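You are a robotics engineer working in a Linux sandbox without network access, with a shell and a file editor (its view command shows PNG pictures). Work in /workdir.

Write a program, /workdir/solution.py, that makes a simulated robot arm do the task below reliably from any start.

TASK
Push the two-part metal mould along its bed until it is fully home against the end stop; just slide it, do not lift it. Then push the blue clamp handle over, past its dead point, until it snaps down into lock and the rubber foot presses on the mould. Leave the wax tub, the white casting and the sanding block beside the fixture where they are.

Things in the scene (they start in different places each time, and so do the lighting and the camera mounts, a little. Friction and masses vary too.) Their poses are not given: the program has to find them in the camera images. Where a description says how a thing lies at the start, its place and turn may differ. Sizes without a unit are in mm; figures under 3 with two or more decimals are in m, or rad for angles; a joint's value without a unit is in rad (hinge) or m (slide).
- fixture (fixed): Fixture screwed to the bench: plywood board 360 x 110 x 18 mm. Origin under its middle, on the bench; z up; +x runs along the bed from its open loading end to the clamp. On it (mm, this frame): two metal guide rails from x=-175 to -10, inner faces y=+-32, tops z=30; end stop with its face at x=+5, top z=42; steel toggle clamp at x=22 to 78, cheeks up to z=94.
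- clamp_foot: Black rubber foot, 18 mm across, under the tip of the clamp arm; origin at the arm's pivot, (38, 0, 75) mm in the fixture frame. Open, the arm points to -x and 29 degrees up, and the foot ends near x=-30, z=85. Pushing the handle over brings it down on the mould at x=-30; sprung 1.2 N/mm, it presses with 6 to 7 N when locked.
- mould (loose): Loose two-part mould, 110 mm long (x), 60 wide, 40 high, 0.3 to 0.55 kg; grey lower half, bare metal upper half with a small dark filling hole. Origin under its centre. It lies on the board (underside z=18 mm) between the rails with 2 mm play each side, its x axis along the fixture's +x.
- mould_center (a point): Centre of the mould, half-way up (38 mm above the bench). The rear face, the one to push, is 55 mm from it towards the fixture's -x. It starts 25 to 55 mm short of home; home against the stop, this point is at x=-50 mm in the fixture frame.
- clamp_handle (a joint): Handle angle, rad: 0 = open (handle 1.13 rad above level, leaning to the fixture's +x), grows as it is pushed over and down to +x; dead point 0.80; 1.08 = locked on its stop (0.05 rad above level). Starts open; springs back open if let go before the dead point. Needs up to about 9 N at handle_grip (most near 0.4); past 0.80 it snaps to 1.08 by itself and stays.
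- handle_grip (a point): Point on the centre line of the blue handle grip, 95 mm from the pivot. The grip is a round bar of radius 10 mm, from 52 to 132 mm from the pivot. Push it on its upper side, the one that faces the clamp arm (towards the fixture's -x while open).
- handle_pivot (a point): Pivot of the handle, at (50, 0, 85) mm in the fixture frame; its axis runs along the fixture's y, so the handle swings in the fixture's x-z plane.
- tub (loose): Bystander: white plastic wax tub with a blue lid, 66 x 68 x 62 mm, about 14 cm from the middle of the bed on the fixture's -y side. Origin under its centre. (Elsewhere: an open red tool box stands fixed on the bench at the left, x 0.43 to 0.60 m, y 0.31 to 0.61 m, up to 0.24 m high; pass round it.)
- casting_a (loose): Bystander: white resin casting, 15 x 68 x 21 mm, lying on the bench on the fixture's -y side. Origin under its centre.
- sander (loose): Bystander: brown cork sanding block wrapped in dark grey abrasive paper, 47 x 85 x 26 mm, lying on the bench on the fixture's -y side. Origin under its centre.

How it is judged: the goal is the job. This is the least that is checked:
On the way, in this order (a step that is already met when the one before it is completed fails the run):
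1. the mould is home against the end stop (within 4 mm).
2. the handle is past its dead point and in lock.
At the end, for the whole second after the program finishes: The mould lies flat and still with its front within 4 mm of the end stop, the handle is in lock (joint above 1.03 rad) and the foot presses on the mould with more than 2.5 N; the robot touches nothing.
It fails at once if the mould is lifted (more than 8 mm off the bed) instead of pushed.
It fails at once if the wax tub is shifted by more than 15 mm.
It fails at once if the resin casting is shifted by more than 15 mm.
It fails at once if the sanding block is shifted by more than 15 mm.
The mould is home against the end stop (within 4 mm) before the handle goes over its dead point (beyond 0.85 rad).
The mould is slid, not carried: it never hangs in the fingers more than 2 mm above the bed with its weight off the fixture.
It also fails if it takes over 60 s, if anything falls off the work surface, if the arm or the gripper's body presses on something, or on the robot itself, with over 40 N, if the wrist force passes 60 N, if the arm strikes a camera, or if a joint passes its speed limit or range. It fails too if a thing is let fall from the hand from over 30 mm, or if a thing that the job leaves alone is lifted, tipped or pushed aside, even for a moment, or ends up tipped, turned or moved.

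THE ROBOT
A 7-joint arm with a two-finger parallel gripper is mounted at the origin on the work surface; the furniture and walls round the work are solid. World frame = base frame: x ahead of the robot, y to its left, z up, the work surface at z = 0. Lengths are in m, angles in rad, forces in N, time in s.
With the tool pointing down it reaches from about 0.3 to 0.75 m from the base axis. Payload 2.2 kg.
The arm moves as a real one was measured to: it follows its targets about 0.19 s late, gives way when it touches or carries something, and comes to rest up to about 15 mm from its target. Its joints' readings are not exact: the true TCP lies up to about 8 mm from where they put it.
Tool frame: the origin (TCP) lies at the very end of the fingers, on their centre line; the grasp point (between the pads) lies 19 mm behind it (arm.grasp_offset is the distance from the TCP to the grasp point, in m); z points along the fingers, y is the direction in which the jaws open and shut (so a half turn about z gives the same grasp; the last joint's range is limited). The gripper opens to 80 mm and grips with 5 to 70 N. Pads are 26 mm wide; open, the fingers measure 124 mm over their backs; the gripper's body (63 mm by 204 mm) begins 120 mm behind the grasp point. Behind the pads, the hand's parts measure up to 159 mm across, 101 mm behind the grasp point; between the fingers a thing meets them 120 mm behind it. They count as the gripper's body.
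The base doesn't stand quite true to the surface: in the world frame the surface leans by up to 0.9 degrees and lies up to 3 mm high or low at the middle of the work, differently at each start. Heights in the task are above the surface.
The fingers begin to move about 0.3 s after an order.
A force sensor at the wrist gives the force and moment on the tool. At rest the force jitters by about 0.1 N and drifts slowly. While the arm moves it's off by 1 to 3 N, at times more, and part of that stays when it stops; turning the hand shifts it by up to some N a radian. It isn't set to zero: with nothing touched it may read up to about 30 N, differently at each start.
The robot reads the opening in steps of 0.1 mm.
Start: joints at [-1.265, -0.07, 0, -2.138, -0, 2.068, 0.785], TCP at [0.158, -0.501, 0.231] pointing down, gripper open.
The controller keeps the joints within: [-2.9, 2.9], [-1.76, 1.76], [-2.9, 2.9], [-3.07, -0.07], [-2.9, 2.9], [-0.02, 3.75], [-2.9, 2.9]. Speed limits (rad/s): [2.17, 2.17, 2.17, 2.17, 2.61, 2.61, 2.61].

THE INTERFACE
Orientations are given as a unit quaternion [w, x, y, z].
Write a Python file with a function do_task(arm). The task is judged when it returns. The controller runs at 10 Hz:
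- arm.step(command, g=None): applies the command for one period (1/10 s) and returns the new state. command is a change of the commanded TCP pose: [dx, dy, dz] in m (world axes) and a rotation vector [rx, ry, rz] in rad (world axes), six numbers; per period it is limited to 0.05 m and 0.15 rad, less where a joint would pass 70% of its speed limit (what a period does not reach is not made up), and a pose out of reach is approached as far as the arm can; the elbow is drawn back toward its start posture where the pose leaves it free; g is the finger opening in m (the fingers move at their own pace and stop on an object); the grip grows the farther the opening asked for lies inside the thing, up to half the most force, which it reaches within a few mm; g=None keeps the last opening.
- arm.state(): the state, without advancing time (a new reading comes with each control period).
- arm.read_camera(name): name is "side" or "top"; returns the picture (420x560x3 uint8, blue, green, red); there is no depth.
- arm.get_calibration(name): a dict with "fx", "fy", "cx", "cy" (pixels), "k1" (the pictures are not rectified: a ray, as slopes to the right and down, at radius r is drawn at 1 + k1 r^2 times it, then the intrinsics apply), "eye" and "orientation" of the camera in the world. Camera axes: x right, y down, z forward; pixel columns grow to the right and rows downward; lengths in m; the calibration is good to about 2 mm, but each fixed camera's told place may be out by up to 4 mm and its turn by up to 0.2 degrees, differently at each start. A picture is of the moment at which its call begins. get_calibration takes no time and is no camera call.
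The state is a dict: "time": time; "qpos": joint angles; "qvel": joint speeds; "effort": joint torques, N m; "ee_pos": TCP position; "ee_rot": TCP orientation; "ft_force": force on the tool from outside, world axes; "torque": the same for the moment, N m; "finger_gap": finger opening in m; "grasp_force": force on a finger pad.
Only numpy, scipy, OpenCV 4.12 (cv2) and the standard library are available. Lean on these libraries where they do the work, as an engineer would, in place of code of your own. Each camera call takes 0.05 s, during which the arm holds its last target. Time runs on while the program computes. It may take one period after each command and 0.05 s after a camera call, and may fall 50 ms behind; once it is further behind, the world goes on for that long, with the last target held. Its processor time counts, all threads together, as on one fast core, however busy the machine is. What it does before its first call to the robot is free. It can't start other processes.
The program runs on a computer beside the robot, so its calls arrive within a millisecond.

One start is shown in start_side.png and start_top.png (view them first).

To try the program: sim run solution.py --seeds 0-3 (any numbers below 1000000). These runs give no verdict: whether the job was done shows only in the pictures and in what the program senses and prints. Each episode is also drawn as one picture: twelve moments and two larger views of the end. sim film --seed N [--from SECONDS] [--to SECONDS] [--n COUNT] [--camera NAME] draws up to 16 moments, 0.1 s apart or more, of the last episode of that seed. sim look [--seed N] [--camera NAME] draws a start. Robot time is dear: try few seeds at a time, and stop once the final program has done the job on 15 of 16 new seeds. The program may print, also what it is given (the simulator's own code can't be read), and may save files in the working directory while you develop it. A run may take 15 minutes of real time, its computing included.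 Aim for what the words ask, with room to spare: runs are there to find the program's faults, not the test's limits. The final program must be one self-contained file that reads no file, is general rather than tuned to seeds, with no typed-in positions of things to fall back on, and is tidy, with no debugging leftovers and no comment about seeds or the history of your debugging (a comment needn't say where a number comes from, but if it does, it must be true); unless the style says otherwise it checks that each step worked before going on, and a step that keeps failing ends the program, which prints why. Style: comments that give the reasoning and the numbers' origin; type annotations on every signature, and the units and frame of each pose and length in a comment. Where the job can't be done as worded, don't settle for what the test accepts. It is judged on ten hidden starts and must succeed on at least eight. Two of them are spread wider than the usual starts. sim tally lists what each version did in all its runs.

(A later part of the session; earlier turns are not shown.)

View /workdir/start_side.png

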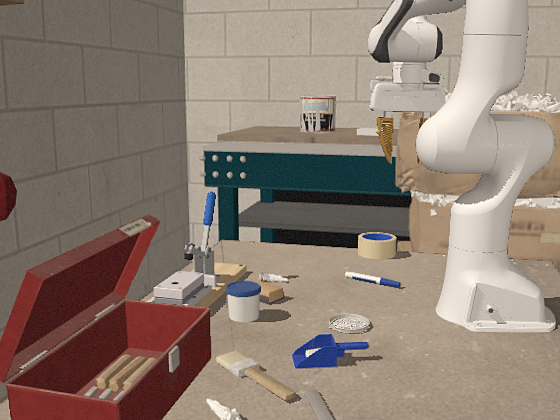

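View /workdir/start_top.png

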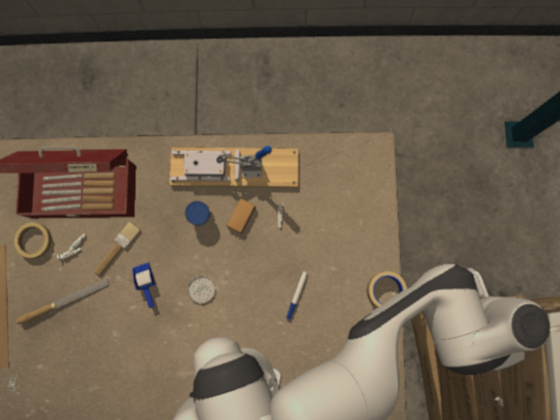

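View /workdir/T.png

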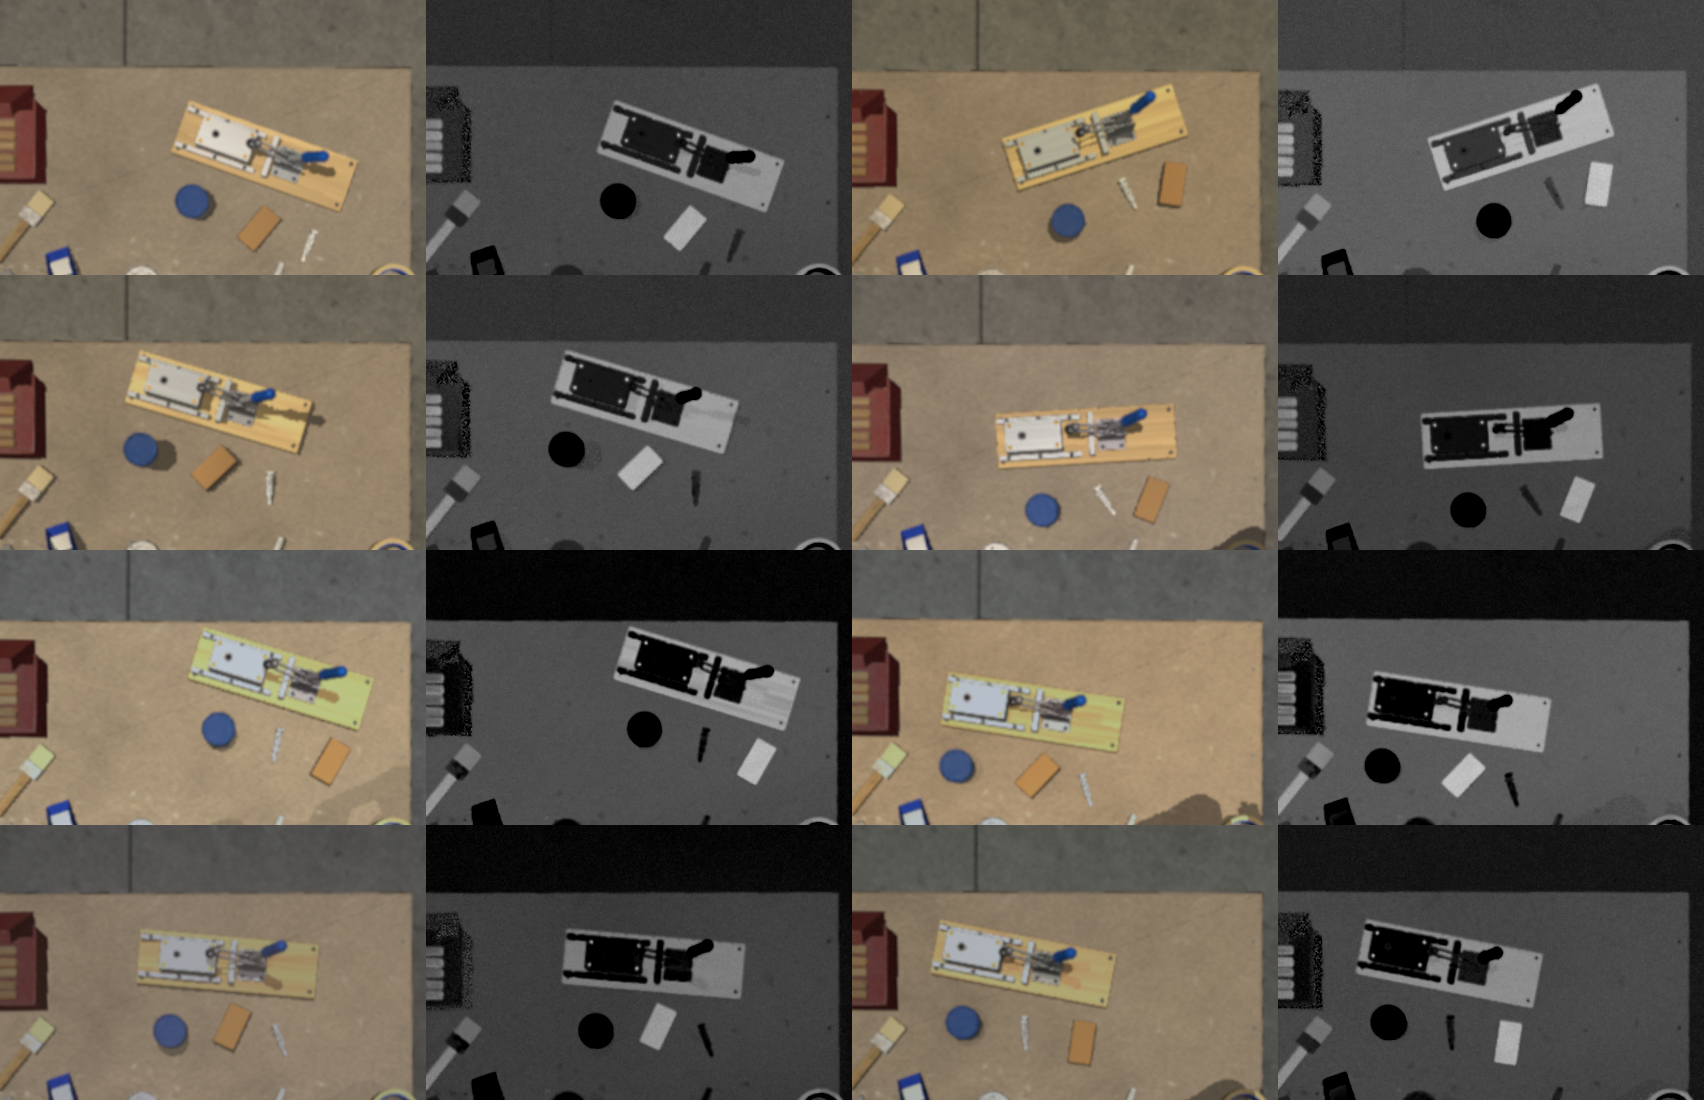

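```bash
cd /workdir; cat > part_vision.py <<'E'
from __future__ import annotations

from dataclasses import dataclass
from typing import Any, Callable

import cv2
import numpy as np
from scipy import ndimage, optimize
from scipy.spatial.transform import Rotation

Array = np.ndarray

BOARD_HALF = np.array([0.180, 0.055])
BED_Z = 0.018
MOULD_TOP_Z = 0.058
MOULD_HALF_LENGTH = 0.055
MOULD_HOME_X = -0.050
PIVOT = np.array([0.050, 0.0, 0.085])
OPEN_ELEVATION = 1.13
HOLE_X = -0.018


class StepFailed(Exception):
    pass


@dataclass
class Fixture:
    origin: Array
    yaw: float

    @property
    def rotation(self) -> Rotation:
        return Rotation.from_euler("z", self.yaw)

    def to_world(self, points: Array) -> Array:
        return np.asarray(points) @ self.rotation.as_matrix().T + self.origin

    def from_world(self, points: Array) -> Array:
        return (np.asarray(points) - self.origin) @ self.rotation.as_matrix()


class Picture:
    def __init__(self, image, calibration):
        self.image = image.astype(np.float32)
        self.calibration = calibration

    def project(self, points):
        c = self.calibration
        axes = Rotation.from_quat(c["orientation"], scalar_first=True).as_matrix()
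        local = (points - c["eye"]) @ axes
        slopes = local[..., :2] / local[..., 2:]
        slopes = slopes * (1 + c["k1"] * (slopes**2).sum(-1, keepdims=True))
        return slopes * [c["fx"], c["fy"]] + [c["cx"], c["cy"]]

    def colours(self, points):
        return cv2.remap(self.image, self.project(points).astype(np.float32), None, cv2.INTER_LINEAR,
                         borderMode=cv2.BORDER_REPLICATE)


def plane_grid(xs, ys, z):
    x, y = np.meshgrid(xs, ys, indexing="ij")
    return np.dstack([x, y, np.full_like(x, z)])


def yellowness(bgr):
    return (bgr[..., 1] - bgr[..., 0]) / (bgr[..., 1] + bgr[..., 0] + 20)


def board_template(yaw, cell):
    span = np.arange(-52, 53) * cell
    local = Fixture(np.zeros(3), yaw).from_world(plane_grid(span, span, 0.0))
    x, y = local[..., 0], local[..., 1]
    beyond = np.maximum(abs(x) - BOARD_HALF[0], abs(y) - BOARD_HALF[1])
    wood = (beyond < 0) & ((x > 0.085) | (abs(y) > 0.046))
    bench = (beyond >= 0) & (beyond < 0.016)
    metal = (abs(y) < 0.025) & (((x > -0.125) & (x < -0.055)) | ((x > 0.025) & (x < 0.075)))
    return (wood / wood.sum() - 0.6 * bench / bench.sum() - 0.4 * metal / metal.sum()).astype(np.float32)


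def search_board(top):
    cell = 0.004
    xs, ys = np.arange(0.25, 0.85, cell), np.arange(-0.50, 0.45, cell)
    yellow = yellowness(top.colours(plane_grid(xs, ys, BED_Z)))
    yellow = np.clip(yellow - np.median(yellow), -0.10, 0.12)
    best = (-np.inf, None)
    for yaw in np.radians(np.arange(-180, 180, 4)):
        score = cv2.filter2D(yellow, -1, board_template(yaw, cell), borderType=cv2.BORDER_CONSTANT)
        _, peak, _, (col, row) = cv2.minMaxLoc(score)
        if peak > best[0]:
            best = (peak, Fixture(np.array([xs[row], ys[col], 0.0]), yaw))
    return best[1]


def fit_board(top, guess):
    eye = guess.from_world(top.calibration["eye"])
    offsets = np.arange(-0.010, 0.0101, 0.0005)
    points, axes, signs = [], [], []
    for axis in (0, 1):
        along = np.arange(-BOARD_HALF[1 - axis] + 0.008, BOARD_HALF[1 - axis] - 0.007, 0.004)
        for sign in (-1, 1):
            grid = np.zeros((len(along), len(offsets), 3))
            grid[..., axis] = sign * (BOARD_HALF[axis] + offsets)
            grid[..., 1 - axis] = along[:, None]
            grid[..., 2] = 0.0 if sign * eye[axis] > BOARD_HALF[axis] else BED_Z
            grid = guess.to_world(grid)
            slope = ndimage.gaussian_filter1d(yellowness(top.colours(grid)), 2.5, axis=1, order=1, mode="nearest")
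            edge = slope.argmin(axis=1)
            clear = slope.min(axis=1) < -0.002
            points.extend(grid[np.arange(len(along)), edge][clear])
            axes += [axis] * clear.sum()
            signs += [sign] * clear.sum()
    points, axes, signs = np.array(points), np.array(axes), np.array(signs)

    def misfit(p):
        local = Fixture(np.array([p[0], p[1], 0.0]), p[2]).from_world(points)
        return signs * local[np.arange(len(points)), axes] - BOARD_HALF[axes] - p[3 + axes]

    fit = optimize.least_squares(misfit, [*guess.origin[:2], guess.yaw, 0, 0], loss="cauchy", f_scale=0.001)
    print('  fit',len(points),(abs(fit.fun)<.002).sum(),fit.x.round(4))
    return Fixture(np.array([*fit.x[:2], 0.0]), fit.x[2])


def find_mould(top, fixture):
    cell = 0.0005
    xs, ys = np.arange(-0.150, -0.050, cell), np.arange(-0.020, 0.020, cell)
    grey = top.colours(fixture.to_world(plane_grid(xs, ys, MOULD_TOP_Z))).mean(axis=2)
    spot = cv2.GaussianBlur(grey, (0, 0), 0.003 / cell)
    ring = ndimage.grey_closing(spot, size=(1,79)) 
    dark=(np.minimum(spot[:,8],spot[:,-8])[:,None]-spot)[:,28:-28]
    row, col = np.unravel_index(dark.argmax(), dark.shape)
    print('  hole',xs[row],ys[col+28],dark.max()/spot[row,8])
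    return xs[row]
E
cat > tv.py <<'E'
from part_vision import *
import pickle,time
out=[]
for k in range(8):
    d=pickle.load(open(f'data/s{k}.pkl','rb')); top=Picture(*d['top']); side=Picture(*d['side'])
    t=time.time(); f=search_board(top); print(k,f,time.time()-t)
    f=fit_board(top,f); f=fit_board(top,f)
    hx=find_mould(top,f)
    xs=np.arange(-.08,.08,.0005)
    g=top.colours(f.to_world(plane_grid(xs+hx,np.arange(-.045,.045,.0005),MOULD_TOP_Z)))
    yl=yellowness(g)[:,np.r_[55:75,105:125]]
    p=ndimage.gaussian_filter1d(g.mean(2)[:,np.r_[55:75,105:125]].mean(1),2,order=1)
    py=ndimage.gaussian_filter1d(yl.mean(1),2,order=1)
    print('  rear edge from hole',xs[py[:120].argmin()],xs[p[:120].argmax()])
    a=cv2.resize(d['top'][0],None,fx=4,fy=4,interpolation=cv2.INTER_CUBIC); b=cv2.resize(d['side'][0],None,fx=4,fy=4,interpolation=cv2.INTER_CUBIC)
    for im,pic in((a,top),(b,side)):
        def L(P):
            uv=(pic.project(f.to_world(np.array(P)))+.5)*4-.5
            cv2.polylines(im,[np.int32(uv*8)],False,(0,0,255),1,cv2.LINE_AA,3)
        L([[-.18,-.055,.018],[.18,-.055,.018],[.18,.055,.018],[-.18,.055,.018],[-.18,-.055,.018]])
        m=hx-HOLE_X
        L([[m-.055,-.03,.058],[m+.055,-.03,.058],[m+.055,.03,.058],[m-.055,.03,.058],[m-.055,-.03,.058]])
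        L([PIVOT,PIVOT+.132*np.array([np.cos(1.13),0,np.sin(1.13)])])
    u,v=np.int32(top.project(f.origin)*4);u2,v2=np.int32(side.project(f.origin)*4)
    out.append(np.hstack([a[v-230:v+190,u-290:u+290],b[v2-350:v2+70,u2-200:u2+200]]))
cv2.imwrite('T.png',np.vstack([np.hstack(out[i:i+2]) for i in range(0,8,2)]))
E
python3 tv.py
```

View /workdir/T.png

```text
0 Fixture(origin=array([ 0.49 , -0.128,  0.   ]), yaw=np.float64(-1.8849555921538759)) 0.9306185245513916
  fit 221 219 [ 4.8950e-01 -1.2850e-01 -1.9126e+00  6.0000e-04 -5.0000e-04]
  fit 220 217 [ 4.8950e-01 -1.2840e-01 -1.9127e+00  6.0000e-04 -5.0000e-04]
  hole -0.10199999999999995 0.0005000000000000178 0.5561556
  rear edge from hole -0.03449999999999996 -0.03299999999999996
1 Fixture(origin=array([ 0.526, -0.084,  0.   ]), yaw=np.float64(-1.2566370614359172)) 0.8273308277130127
  fit 218 217 [ 5.2810e-01 -8.4500e-02 -1.2576e+00 -3.0000e-04 -8.0000e-04]
  fit 218 218 [ 5.2810e-01 -8.4500e-02 -1.2576e+00 -3.0000e-04 -8.0000e-04]
  hole -0.11649999999999996 1.734723475976807e-17 0.55983424
  rear edge from hole -0.03499999999999996 -0.03249999999999996
2 Fixture(origin=array([ 0.546, -0.036,  0.   ]), yaw=np.float64(-1.8849555921538759)) 0.8510994911193848
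  fit 215 212 [ 5.4860e-01 -3.6800e-02 -1.8592e+00  1.3000e-03 -8.0000e-04]
  fit 214 211 [ 5.4860e-01 -3.6700e-02 -1.8593e+00  1.3000e-03 -9.0000e-04]
  hole -0.10899999999999996 1.734723475976807e-17 0.5249827
  rear edge from hole -0.03349999999999996 -0.061999999999999986
3 Fixture(origin=array([ 0.478, -0.068,  0.   ]), yaw=np.float64(-1.53588974175501)) 1.003755807876587
  fit 222 220 [ 4.8000e-01 -6.6700e-02 -1.5119e+00 -3.0000e-04 -9.0000e-04]
  fit 222 220 [ 4.8010e-01 -6.6700e-02 -1.5119e+00 -2.0000e-04 -9.0000e-04]
  hole -0.12299999999999997 -0.0009999999999999835 0.5195742
  rear edge from hole -0.03449999999999996 -0.03299999999999996
4 Fixture(origin=array([ 0.546, -0.16 ,  0.   ]), yaw=np.float64(-1.8849555921538759)) 0.8100509643554688
  fit 216 211 [ 5.4520e-01 -1.6110e-01 -1.8662e+00 -4.0000e-04 -1.2000e-03]
  fit 216 209 [ 5.4520e-01 -1.6110e-01 -1.8661e+00 -3.0000e-04 -1.2000e-03]
  hole -0.10899999999999996 1.734723475976807e-17 0.5410538
  rear edge from hole -0.03299999999999996 -0.03149999999999996
5 Fixture(origin=array([0.478, 0.04 , 0.   ]), yaw=np.float64(-1.7453292519943295)) 0.8840913772583008
  fit 216 216 [ 4.7850e-01  3.9500e-02 -1.7247e+00 -5.0000e-04 -1.2000e-03]
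  fit 216 216 [ 4.7850e-01  3.9300e-02 -1.7245e+00 -5.0000e-04 -1.2000e-03]
  hole -0.12499999999999997 -0.0004999999999999831 0.5425589
  rear edge from hole -0.03349999999999996 -0.03149999999999996
6 Fixture(origin=array([ 0.522, -0.056,  0.   ]), yaw=np.float64(-1.6755160819145565)) 0.8876152038574219
  fit 214 210 [ 5.2470e-01 -5.4200e-02 -1.6569e+00 -1.0000e-04 -1.1000e-03]
  fit 212 210 [ 5.2470e-01 -5.4200e-02 -1.6572e+00 -2.0000e-04 -1.1000e-03]
  hole -0.09749999999999995 0.0005000000000000178 0.4505681
  rear edge from hole -0.03349999999999996 -0.03299999999999996
7 Fixture(origin=array([0.526, 0.056, 0.   ]), yaw=np.float64(-1.7453292519943295)) 0.8224170207977295
  fit 216 216 [ 5.2480e-01  5.8100e-02 -1.7639e+00  4.0000e-04 -8.0000e-04]
  fit 215 214 [ 5.2480e-01  5.8100e-02 -1.7638e+00  5.0000e-04 -8.0000e-04]
  hole -0.11799999999999997 1.734723475976807e-17 0.58304596
  rear edge from hole -0.03399999999999996 -0.03149999999999996
```

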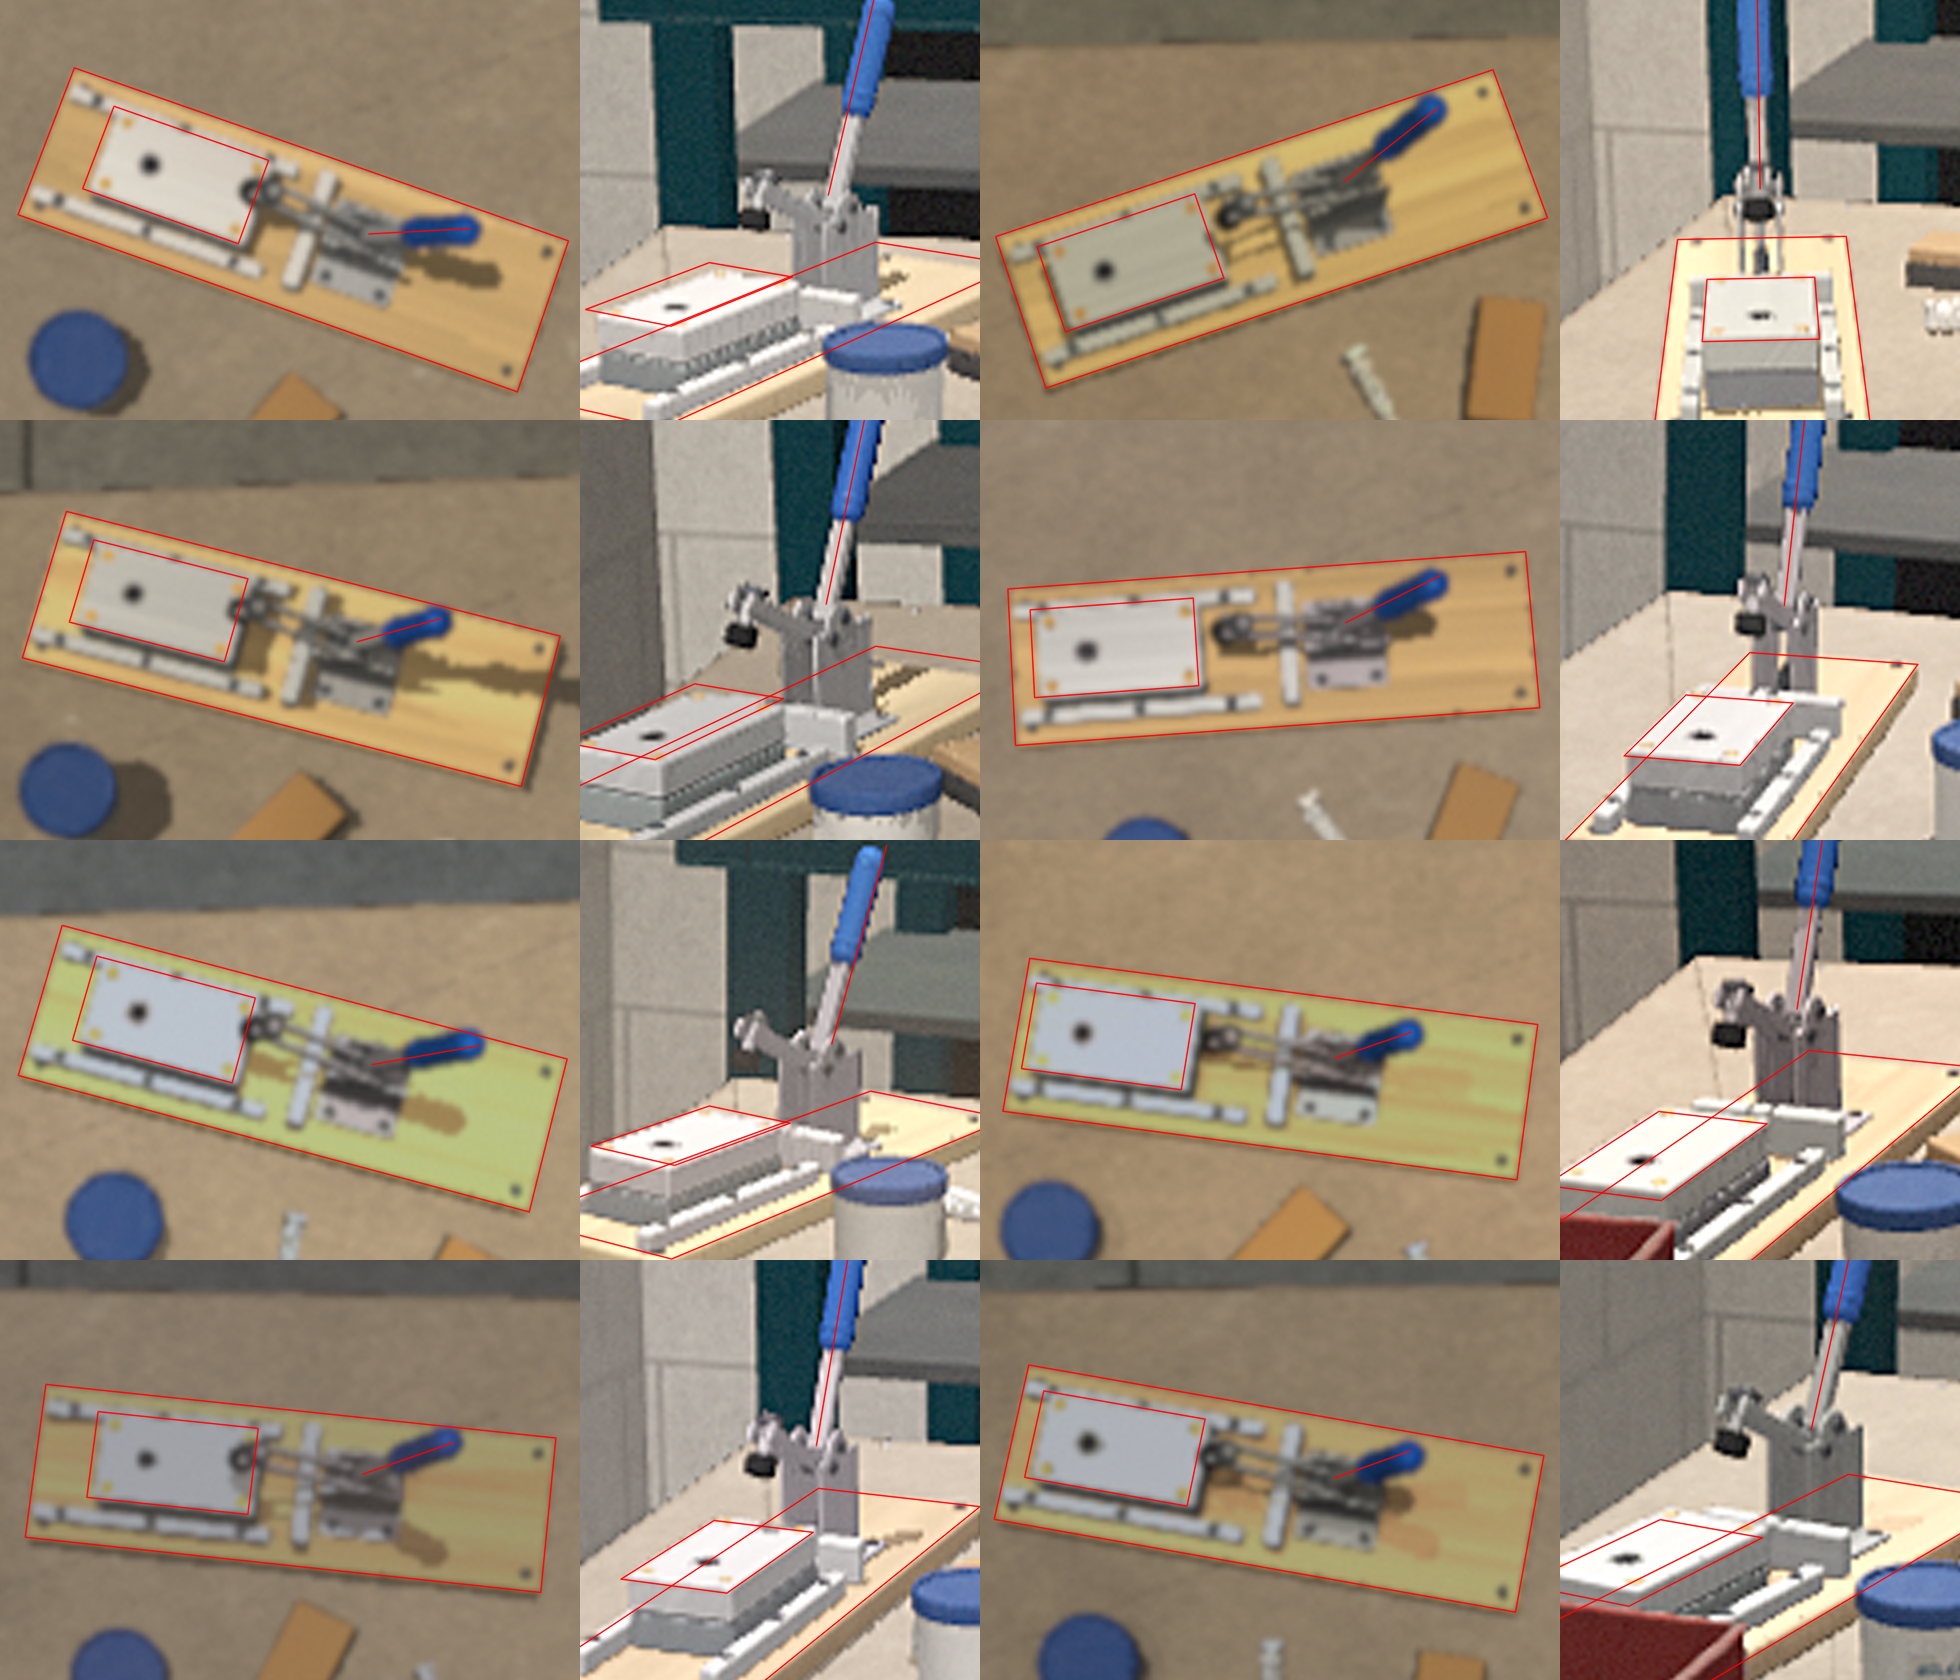

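```bash
cd /workdir; sed -i 's/^HOLE_X.*/HOLE_X = -0.022/' part_vision.py; cat part_vision.py > e1.py; cat >> e1.py <<'E'
import pickle
def do_task(arm):
    top=Picture(arm.read_camera('top'),arm.get_calibration('top'))
    f=fit_board(top,search_board(top)); m=find_mould(top,f)-HOLE_X
    s=arm.state(); cp=s['ee_pos'].copy(); cr=Rotation.from_quat(s['ee_rot'],scalar_first=True)
    log=[];pics={}
    def step(p,r,g=None):
        nonlocal cp,cr
        s=arm.step(np.r_[p-cp,(r*cr.inv()).as_rotvec()],g); cp=p;cr=r
        rr=Rotation.from_quat(s['ee_rot'],scalar_first=True)
        log.append(np.r_[s['time'],f.from_world(cp)*1e3,f.from_world(s['ee_pos'])*1e3,f.rotation.inv().apply(s['ft_force']),np.degrees((rr*r.inv()).as_rotvec()),s['qpos']])
    def mv(p,r,T,hold=8,g=None):
        p=f.to_world(p);p0=cp;r0=cr;n=int(T*10);rv=(r*r0.inv()).as_rotvec()
        for i in range(1,n+1):
            u=(1-np.cos(np.pi*i/n))/2
            step(p0+u*(p-p0),Rotation.from_rotvec(rv*u)*r0,g)
        for i in range(hold): step(cp,cr)
    def shot(n): pics[n]=(arm.read_camera('side'),arm.read_camera('top'),arm.state())
    down=lambda a:Rotation.from_euler('z',a)*Rotation.from_euler('x',np.pi)
    mv(f.from_world([.42,-.3,.30]),down(-.3),2,0,g=0.)
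    A=down(f.yaw+np.pi)
    mv([m-.055-.03,0,.30],A,3);shot('a')
    mv([m-.055-.03,0,.12],A,1.5);shot('b')
    mv([m-.055-.03,0,.04],A,1.5);shot('c')
    mv([-.105,0,.04],A,5);shot('d')
    mv([-.15,0,.04],A,1)
    mv([-.15,0,.16],down(f.yaw+np.pi/2),2);shot('e')
    mv([-.15,0,.3],down(f.yaw+np.pi/2),2)
    pickle.dump((np.array(log),pics,f.origin,f.yaw,m,arm.get_calibration('side')),open('/workdir/e1.pkl','wb'))
E
sim run e1.py --seeds 1; cat > v1.py <<'E'
import pickle,numpy as np,cv2
np.set_printoptions(precision=1,suppress=True,linewidth=200)
log,pics,*r=pickle.load(open('e1.pkl','rb'));print(r[:3])
for l in log[::2]: print(l[:13],l[-1].round(2))
cv2.imwrite('T.png',np.vstack([np.hstack([cv2.resize(pics[k][0][60:320,130:330],None,fx=3,fy=3,interpolation=cv2.INTER_CUBIC) for k in 'bde']),np.hstack([cv2.resize(pics[k][1],(600,450)) for k in 'bde'])]))
E
python3 v1.py
```

View /workdir/T.png

```text
seed 1: ran (25.87 s, 0.42 s of it while the program computed)
  peaks (forces smoothed over 0.04 s; joint_speed as a share of its limit): {'wrist_N': 1.22, 'joint_speed': 0.47}
  printed:
      fit 218 217 [ 5.2810e-01 -8.4500e-02 -1.2576e+00 -3.0000e-04 -8.0000e-04]
      hole -0.11649999999999996 1.734723475976807e-17 0.5598353
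seed 1 drawn, picture: /workdir/pics/film_9_1.png
1 run
[array([ 0.5, -0.1,  0. ]), np.float64(-1.2576209801448825), np.float64(-0.09449999999999997)]
[   0.6  279.8 -478.3  230.3  280.5 -480.2  229.9   16.1   -2.4   -7.3    0.     0.    -0.3] 0.78
[   0.8  274.6 -463.2  233.7  280.5 -478.4  229.9   15.7   -3.    -7.8    0.     0.    -2.8] 0.78
[   1.   264.6 -434.6  240.2  279.8 -462.8  230.2   16.3   -2.3   -7.9   -0.     0.1   -5.3] 0.77
[   1.2  250.8 -395.3  249.   273.  -431.8  235.1   16.7   -4.6   -9.4   -0.2    0.2   -7.1] 0.74
[   1.4  234.6 -349.   259.5  259.4 -391.   245.4   15.8   -1.2   -6.1   -0.4    0.4   -8.2] 0.7
[   1.6  217.6 -300.4  270.4  242.2 -343.8  257.    15.2   -2.5   -7.9   -0.7    0.4   -8.7] 0.65
[   1.8  201.4 -254.1  280.9  222.1 -295.6  266.1   14.6   -3.4   -7.    -0.9    0.3   -8.4] 0.6
[   2.   187.6 -214.7  289.7  203.6 -251.2  275.5   14.2   -1.7   -6.9   -1.1    0.2   -7.3] 0.55
[   2.2  177.6 -186.2  296.2  187.9 -215.   286.4   15.2   -0.7   -8.3   -1.4    0.    -5.6] 0.51
[   2.4  172.4 -171.1  299.6  177.1 -188.9  294.4   15.3   -1.    -6.6   -1.5   -0.2   -3.4] 0.48
[   2.6  170.7 -168.7  300.   172.6 -174.8  296.8   15.5   -1.6   -7.9   -1.3   -0.3   -1.6] 0.46
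[   2.8  163.1 -165.1  300.   170.9 -170.7  296.2   15.8   -2.6   -7.2   -1.2   -0.2   -3. ] 0.45
[   3.   148.2 -157.9  300.   165.7 -165.7  296.    15.9   -3.3   -7.2   -1.    -0.1   -5.4] 0.41
[   3.2  126.6 -147.5  300.   154.1 -154.5  295.7   16.1   -2.3   -7.1   -0.8    0.1   -7.6] 0.34
[   3.4   99.3 -134.3  300.   133.8 -141.6  295.6   16.3   -3.3   -8.5   -0.8    0.2   -9.5] 0.25
[   3.6   67.5 -119.   300.   105.8 -127.4  296.5   15.8   -3.6   -9.4   -0.8    0.2  -11.1] 0.14
[   3.8   32.6 -102.2  300.    73.  -111.8  297.2   15.4   -1.4   -7.8   -0.7    0.1  -12.3] 0.0
[  4.   -3.9 -84.6 300.   37.4 -95.1 297.4  14.8  -3.1 -10.7  -0.6  -0.  -13. ] -0.14
[  4.2 -40.4 -67.  300.    0.4 -77.6 297.5  15.3  -2.5  -7.4  -0.6  -0.1 -13.1] -0.28
[  4.4 -75.3 -50.2 300.  -36.9 -60.3 297.5  16.5  -1.1  -4.4  -0.5  -0.2 -12.6] -0.43
[   4.6 -107.1  -34.9  300.   -72.4  -44.7  297.3   16.    -1.1   -6.8   -0.5   -0.2  -11.6] -0.56
[   4.8 -134.4  -21.7  300.  -104.9  -33.2  297.2   16.2   -2.    -7.3   -0.6   -0.3  -10.2] -0.68
[   5.  -156.   -11.3  300.  -132.9  -25.   297.2   16.6   -3.5   -6.8   -0.6   -0.3   -8.4] -0.78
[   5.2 -170.9   -4.1  300.  -154.8  -16.6  297.4   15.7   -3.    -6.8   -0.4   -0.3   -6.2] -0.86
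[   5.4 -178.5   -0.5  300.  -170.3   -9.4  296.9   15.6   -3.    -7.6   -0.2   -0.2   -3.7] -0.92
[   5.6 -179.5    0.   300.  -178.7   -5.2  296.5   15.2   -1.4   -7.    -0.1   -0.1   -1.5] -0.95
[   5.8 -179.5    0.   300.  -180.    -4.2  296.5   15.3   -2.8   -7.3    0.2   -0.    -0.9] -0.95
[   6.  -179.5    0.   300.  -180.1   -4.1  296.7   15.4   -3.2   -7.4    0.4   -0.    -0.9] -0.95
[   6.2 -179.5    0.   300.  -180.9   -4.   296.9   15.6   -2.8   -7.4    0.6   -0.    -0.8] -0.95
[   6.5 -179.5    0.   298.  -181.5   -3.9  296.9   15.3   -2.9   -7.4    0.8    0.    -0.6] -0.95
[   6.7 -179.5    0.   282.8 -181.5   -4.1  295.3   15.6   -3.    -6.6    0.8    0.2   -0.5] -0.95
[   6.9 -179.5    0.   255.  -181.5   -4.4  283.3   15.1   -1.6   -6.7    0.8    0.8   -0.4] -0.95
[   7.1 -179.5    0.   219.4 -181.1   -3.5  254.7   16.3   -2.3   -6.9    0.8    1.    -0.3] -0.95
[   7.3 -179.5    0.   182.2 -180.9   -3.5  217.9   16.7   -3.    -7.7    0.7    1.1   -0.2] -0.95
[   7.5 -179.5    0.   149.8 -180.8   -4.2  180.7   16.5   -2.1   -6.1    0.7    1.2   -0. ] -0.95
[   7.7 -179.5    0.   127.8 -180.6   -5.   148.9   17.1   -3.6   -7.7    0.7    1.2    0.1] -0.95
[   7.9 -179.5    0.   120.  -180.6   -5.5  127.7   15.1   -3.2   -8.1    0.7    1.3    0.3] -0.95
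[   8.1 -179.5    0.   120.  -180.7   -5.2  120.4   14.9   -2.7   -7.4    0.7    1.4    0.3] -0.95
[   8.3 -179.5    0.   120.  -180.7   -4.7  120.3   15.4   -2.6   -7.2    0.8    1.3    0.3] -0.95
[   8.5 -179.5    0.   120.  -180.8   -4.7  120.4   15.5   -2.6   -7.1    0.8    1.3    0.3] -0.95
[   8.7 -179.5    0.   120.  -180.8   -4.7  120.4   15.3   -2.6   -7.1    0.8    1.3    0.3] -0.95
[   9.  -179.5    0.   116.5 -180.8   -4.6  120.4   15.5   -2.7   -7.1    0.8    1.3    0.3] -0.95
[   9.2 -179.5    0.   106.8 -180.6   -4.4  118.6   15.6   -2.7   -6.9    0.8    1.1    0.3] -0.95
[   9.4 -179.5    0.    92.4 -180.6   -4.8  109.5   15.9   -3.    -6.9    0.8    1.     0.3] -0.95
[   9.6 -179.5    0.    75.8 -180.6   -5.    94.6   14.9   -2.3   -6.6    0.8    1.     0.3] -0.95
[   9.8 -179.5    0.    60.  -180.5   -5.1   77.7   15.4   -2.6   -6.5    0.7    1.1    0.3] -0.95
[  10.  -179.5    0.    47.6 -180.4   -5.1   61.9   15.3   -3.    -8.2    0.7    1.1    0.3] -0.95
[  10.2 -179.5    0.    40.9 -180.4   -5.    49.6   15.2   -2.6   -6.6    0.7    1.2    0.3] -0.95
[  10.4 -179.5    0.    40.  -180.4   -4.8   42.9   15.7   -2.5   -7.3    0.7    1.2    0.3] -0.94
[  10.6 -179.5    0.    40.  -180.4   -4.7   41.7   15.3   -2.5   -7.3    0.7    1.2    0.3] -0.94
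[  10.8 -179.5    0.    40.  -180.3   -4.6   41.8   15.5   -2.5   -7.2    0.7    1.2    0.3] -0.94
[  11.  -179.5    0.    40.  -180.3   -4.6   41.7   15.4   -2.4   -7.1    0.7    1.2    0.3] -0.94
[  11.3 -179.4    0.    40.  -180.2   -4.7   41.7   15.4   -2.4   -7.3    0.6    1.2    0.3] -0.94
[  11.5 -178.8    0.    40.  -180.    -4.6   41.7   15.5   -2.3   -7.3    0.6    1.2    0.3] -0.94
[  11.7 -177.7    0.    40.  -179.5   -4.7   41.7   15.6   -2.7   -7.4    0.6    1.2    0.2] -0.94
[  11.9 -176.     0.    40.  -178.3   -4.9   41.7   15.4   -2.8   -7.1    0.6    1.2    0.1] -0.94
[  12.1 -173.7    0.    40.  -176.8   -5.1   41.7   15.5   -2.4   -7.4    0.6    1.2   -0.1] -0.94
[  12.3 -171.     0.    40.  -174.8   -5.3   41.7   15.1   -2.5   -7.6    0.6    1.2   -0.3] -0.94
[  12.5 -167.7    0.    40.  -172.6   -5.6   41.7   15.2   -2.7   -6.9    0.5    1.2   -0.6] -0.94
[  12.7 -164.1    0.    40.  -170.1   -5.9   41.7   15.2   -2.5   -6.7    0.5    1.1   -0.8] -0.95
[  12.9 -160.2   -0.    40.  -167.2   -6.3   41.7   15.4   -2.3   -7.4    0.5    1.1   -0.9] -0.95
[  13.1 -156.     0.    40.  -163.9   -6.8   41.8   15.3   -2.5   -7.2    0.4    1.1   -0.8] -0.96
[  13.3 -151.5    0.    40.  -160.4   -7.2   41.8   15.    -2.    -7.3    0.4    1.1   -0.8] -0.96
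[  13.5 -146.9    0.    40.  -156.7   -7.8   41.8   15.6   -2.8   -7.     0.4    1.    -0.7] -0.97
[  13.7 -142.3    0.    40.  -153.    -8.2   41.9   14.5   -2.2   -7.4    0.4    1.    -0.7] -0.98
[  13.9 -137.6    0.    40.  -149.6   -8.3   41.9   14.2   -2.3   -7.7    0.4    1.    -0.6] -0.99
[  14.1 -133.    -0.    40.  -144.8   -8.1   41.9   14.6   -2.9   -7.1    0.4    0.9   -0.6] -1.0
[  14.3 -128.5    0.    40.  -140.    -7.9   41.8   14.5   -2.8   -7.     0.4    0.9   -0.6] -1.01
[  14.5 -124.3    0.    40.  -135.7   -7.7   41.8   13.5   -2.7   -7.6    0.4    0.8   -0.6] -1.02
[  14.7 -120.4   -0.    40.  -131.5   -7.4   41.8   14.3   -2.5   -7.2    0.3    0.8   -0.6] -1.03
[  14.9 -116.8   -0.    40.  -127.5   -7.2   41.8   14.4   -2.8   -6.9    0.3    0.7   -0.5] -1.03
[  15.1 -113.5   -0.    40.  -124.    -7.    41.8   14.3   -2.7   -6.9    0.3    0.7   -0.5] -1.04
[  15.3 -110.8    0.    40.  -120.8   -6.8   41.8   13.8   -2.7   -7.3    0.3    0.7   -0.5] -1.05
[  15.5 -108.5    0.    40.  -118.2   -6.6   41.8   14.4   -2.8   -7.2    0.3    0.6   -0.5] -1.05
[  15.7 -106.8   -0.    40.  -115.9   -6.5   41.7   14.1   -3.    -7.5    0.3    0.6   -0.5] -1.06
[  15.9 -105.7    0.    40.  -114.2   -6.4   41.7   14.3   -3.1   -7.2    0.3    0.6   -0.5] -1.06
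[  16.1 -105.1    0.    40.  -113.    -6.3   41.7   14.3   -3.1   -7.3    0.3    0.6   -0.5] -1.06
[  16.3 -105.     0.    40.  -112.3   -6.3   41.7   14.    -2.9   -7.1    0.3    0.6   -0.6] -1.06
[  16.5 -105.     0.    40.  -112.1   -6.3   41.7   14.2   -2.9   -7.1    0.3    0.6   -0.6] -1.06
[  16.7 -105.     0.    40.  -111.9   -6.3   41.7   14.3   -2.9   -7.1    0.4    0.6   -0.6] -1.06
[  16.9 -105.     0.    40.  -111.8   -6.3   41.7   14.3   -2.8   -7.1    0.3    0.5   -0.6] -1.06
[  17.2 -106.1    0.    40.  -111.5   -6.3   41.7   14.3   -2.9   -7.     0.3    0.5   -0.6] -1.06
[  17.4 -114.3   -0.    40.  -111.6   -6.3   41.7   15.1   -3.    -7.4    0.4    0.6   -0.6] -1.06
[  17.6 -127.5    0.    40.  -114.7   -5.5   41.7   15.4   -2.9   -7.5    0.4    0.6   -0.2] -1.06
[  17.8 -140.7    0.    40.  -125.4   -2.9   41.6   15.4   -3.1   -7.2    0.5    0.6    0.2] -1.05
[  18.  -148.9   -0.    40.  -139.4   -1.7   40.4   15.2   -2.    -7.5    0.6    0.8    0.3] -1.03
[  18.2 -150.     0.    40.  -147.5   -1.7   39.3   15.3   -2.7   -7.2    0.6    1.     0.3] -1.01
[  18.4 -150.     0.    40.  -148.4   -1.8   39.2   15.8   -2.5   -7.1    0.6    1.     0.3] -1.01
[  18.6 -150.     0.    40.  -148.4   -1.8   39.2   15.7   -2.7   -7.1    0.6    1.     0.3] -1.01
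[  18.8 -150.     0.    40.  -148.4   -1.8   39.2   15.7   -2.5   -7.2    0.6    1.     0.3] -1.01
[  19.  -150.     0.    40.7 -148.4   -1.8   39.2   15.8   -2.6   -7.3    0.6    1.     0.9] -1.01
[  19.2 -150.     0.    46.5 -148.4   -1.8   39.2   16.1   -3.2   -7.2    0.6    1.     4. ] -0.99
[  19.4 -150.     0.    57.6 -148.7   -0.3   41.6   16.3   -2.7   -7.8    0.6    0.7    7.8] -0.91
[  19.6 -150.     0.    72.8 -148.6    3.4   51.1   15.7   -2.5   -8.3    0.6   -0.1   11. ] -0.76
[  19.8 -150.     0.    90.6 -148.8    3.1   66.3   16.9   -1.8   -7.3    0.6   -0.3   13.2] -0.57
[  20.  -150.     0.   109.4 -149.3    2.4   84.9   15.2   -2.2   -7.1    0.6   -0.4   14. ] -0.33
[  20.2 -150.     0.   127.2 -149.7    2.4  104.2   15.1   -2.2   -6.4    0.7   -0.5   13.6] -0.09
[  20.4 -150.     0.   142.4 -150.     2.3  122.1   16.3   -2.4   -6.7    0.7   -0.5   11.8] 0.14
[  20.6 -150.     0.   153.5 -150.2    2.2  137.1   16.1   -2.7   -7.3    0.8   -0.5    9. ] 0.33
[  20.8 -150.     0.   159.3 -150.4    2.   147.8   15.8   -2.3   -7.6    0.8   -0.5    5.3] 0.47
[  21.  -150.     0.   160.  -150.5    1.8  153.1   15.8   -2.3   -7.3    0.8   -0.5    1.7] 0.55
[  21.2 -150.     0.   160.  -150.6    1.6  153.7   15.7   -2.2   -7.6    0.8   -0.5    0.7] 0.56
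[  21.4 -150.     0.   160.  -150.6    1.5  153.7   15.8   -2.    -7.5    0.8   -0.4    0.5] 0.57
[  21.6 -150.     0.   160.  -150.6    1.5  153.7   15.8   -2.2   -7.5    0.8   -0.4    0.5] 0.57
[  21.9 -150.     0.   160.9 -150.6    1.5  153.7   15.9   -2.2   -7.3    0.8   -0.4    0.5] 0.57
[  22.1 -150.     0.   167.6 -150.6    1.4  154.3   16.    -1.6   -7.7    0.8   -0.4    0.5] 0.57
[  22.3 -150.     0.   180.5 -150.6    1.7  160.4   15.9   -1.1   -7.7    0.8   -0.3    0.5] 0.57
[  22.5 -150.     0.   198.2 -150.7    2.1  173.8   16.2   -2.1   -7.1    0.8   -0.3    0.5] 0.57
[  22.7 -150.     0.   219.  -150.9    2.3  192.4   16.7   -2.4   -6.9    0.9   -0.3    0.5] 0.57
[  22.9 -150.     0.   241.  -151.     2.4  213.8   16.    -1.7   -7.4    0.9   -0.3    0.5] 0.57
[  23.1 -150.     0.   261.8 -151.1    2.3  236.    15.6   -2.    -7.8    0.9   -0.4    0.6] 0.57
[  23.3 -150.     0.   279.5 -151.2    2.3  256.8   15.2   -2.3   -7.5    0.9   -0.4    0.6] 0.57
[  23.5 -150.     0.   292.4 -151.3    2.4  274.2   16.1   -2.    -7.2    0.9   -0.4    0.6] 0.57
[  23.7 -150.     0.   299.1 -151.3    2.6  286.6   15.7   -2.9   -6.7    0.9   -0.5    0.6] 0.57
[  23.9 -150.     0.   300.  -151.1    2.9  292.7   15.6   -2.1   -7.3    0.9   -0.4    0.6] 0.57
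[  24.1 -150.     0.   300.  -151.1    2.8  293.6   15.6   -2.1   -7.6    0.9   -0.4    0.6] 0.57
[  24.3 -150.     0.   300.  -151.1    2.7  293.6   15.7   -2.2   -7.5    0.9   -0.4    0.6] 0.57
[  24.5 -150.     0.   300.  -151.2    2.7  293.6   15.6   -2.2   -7.4    0.9   -0.4    0.6] 0.57
```

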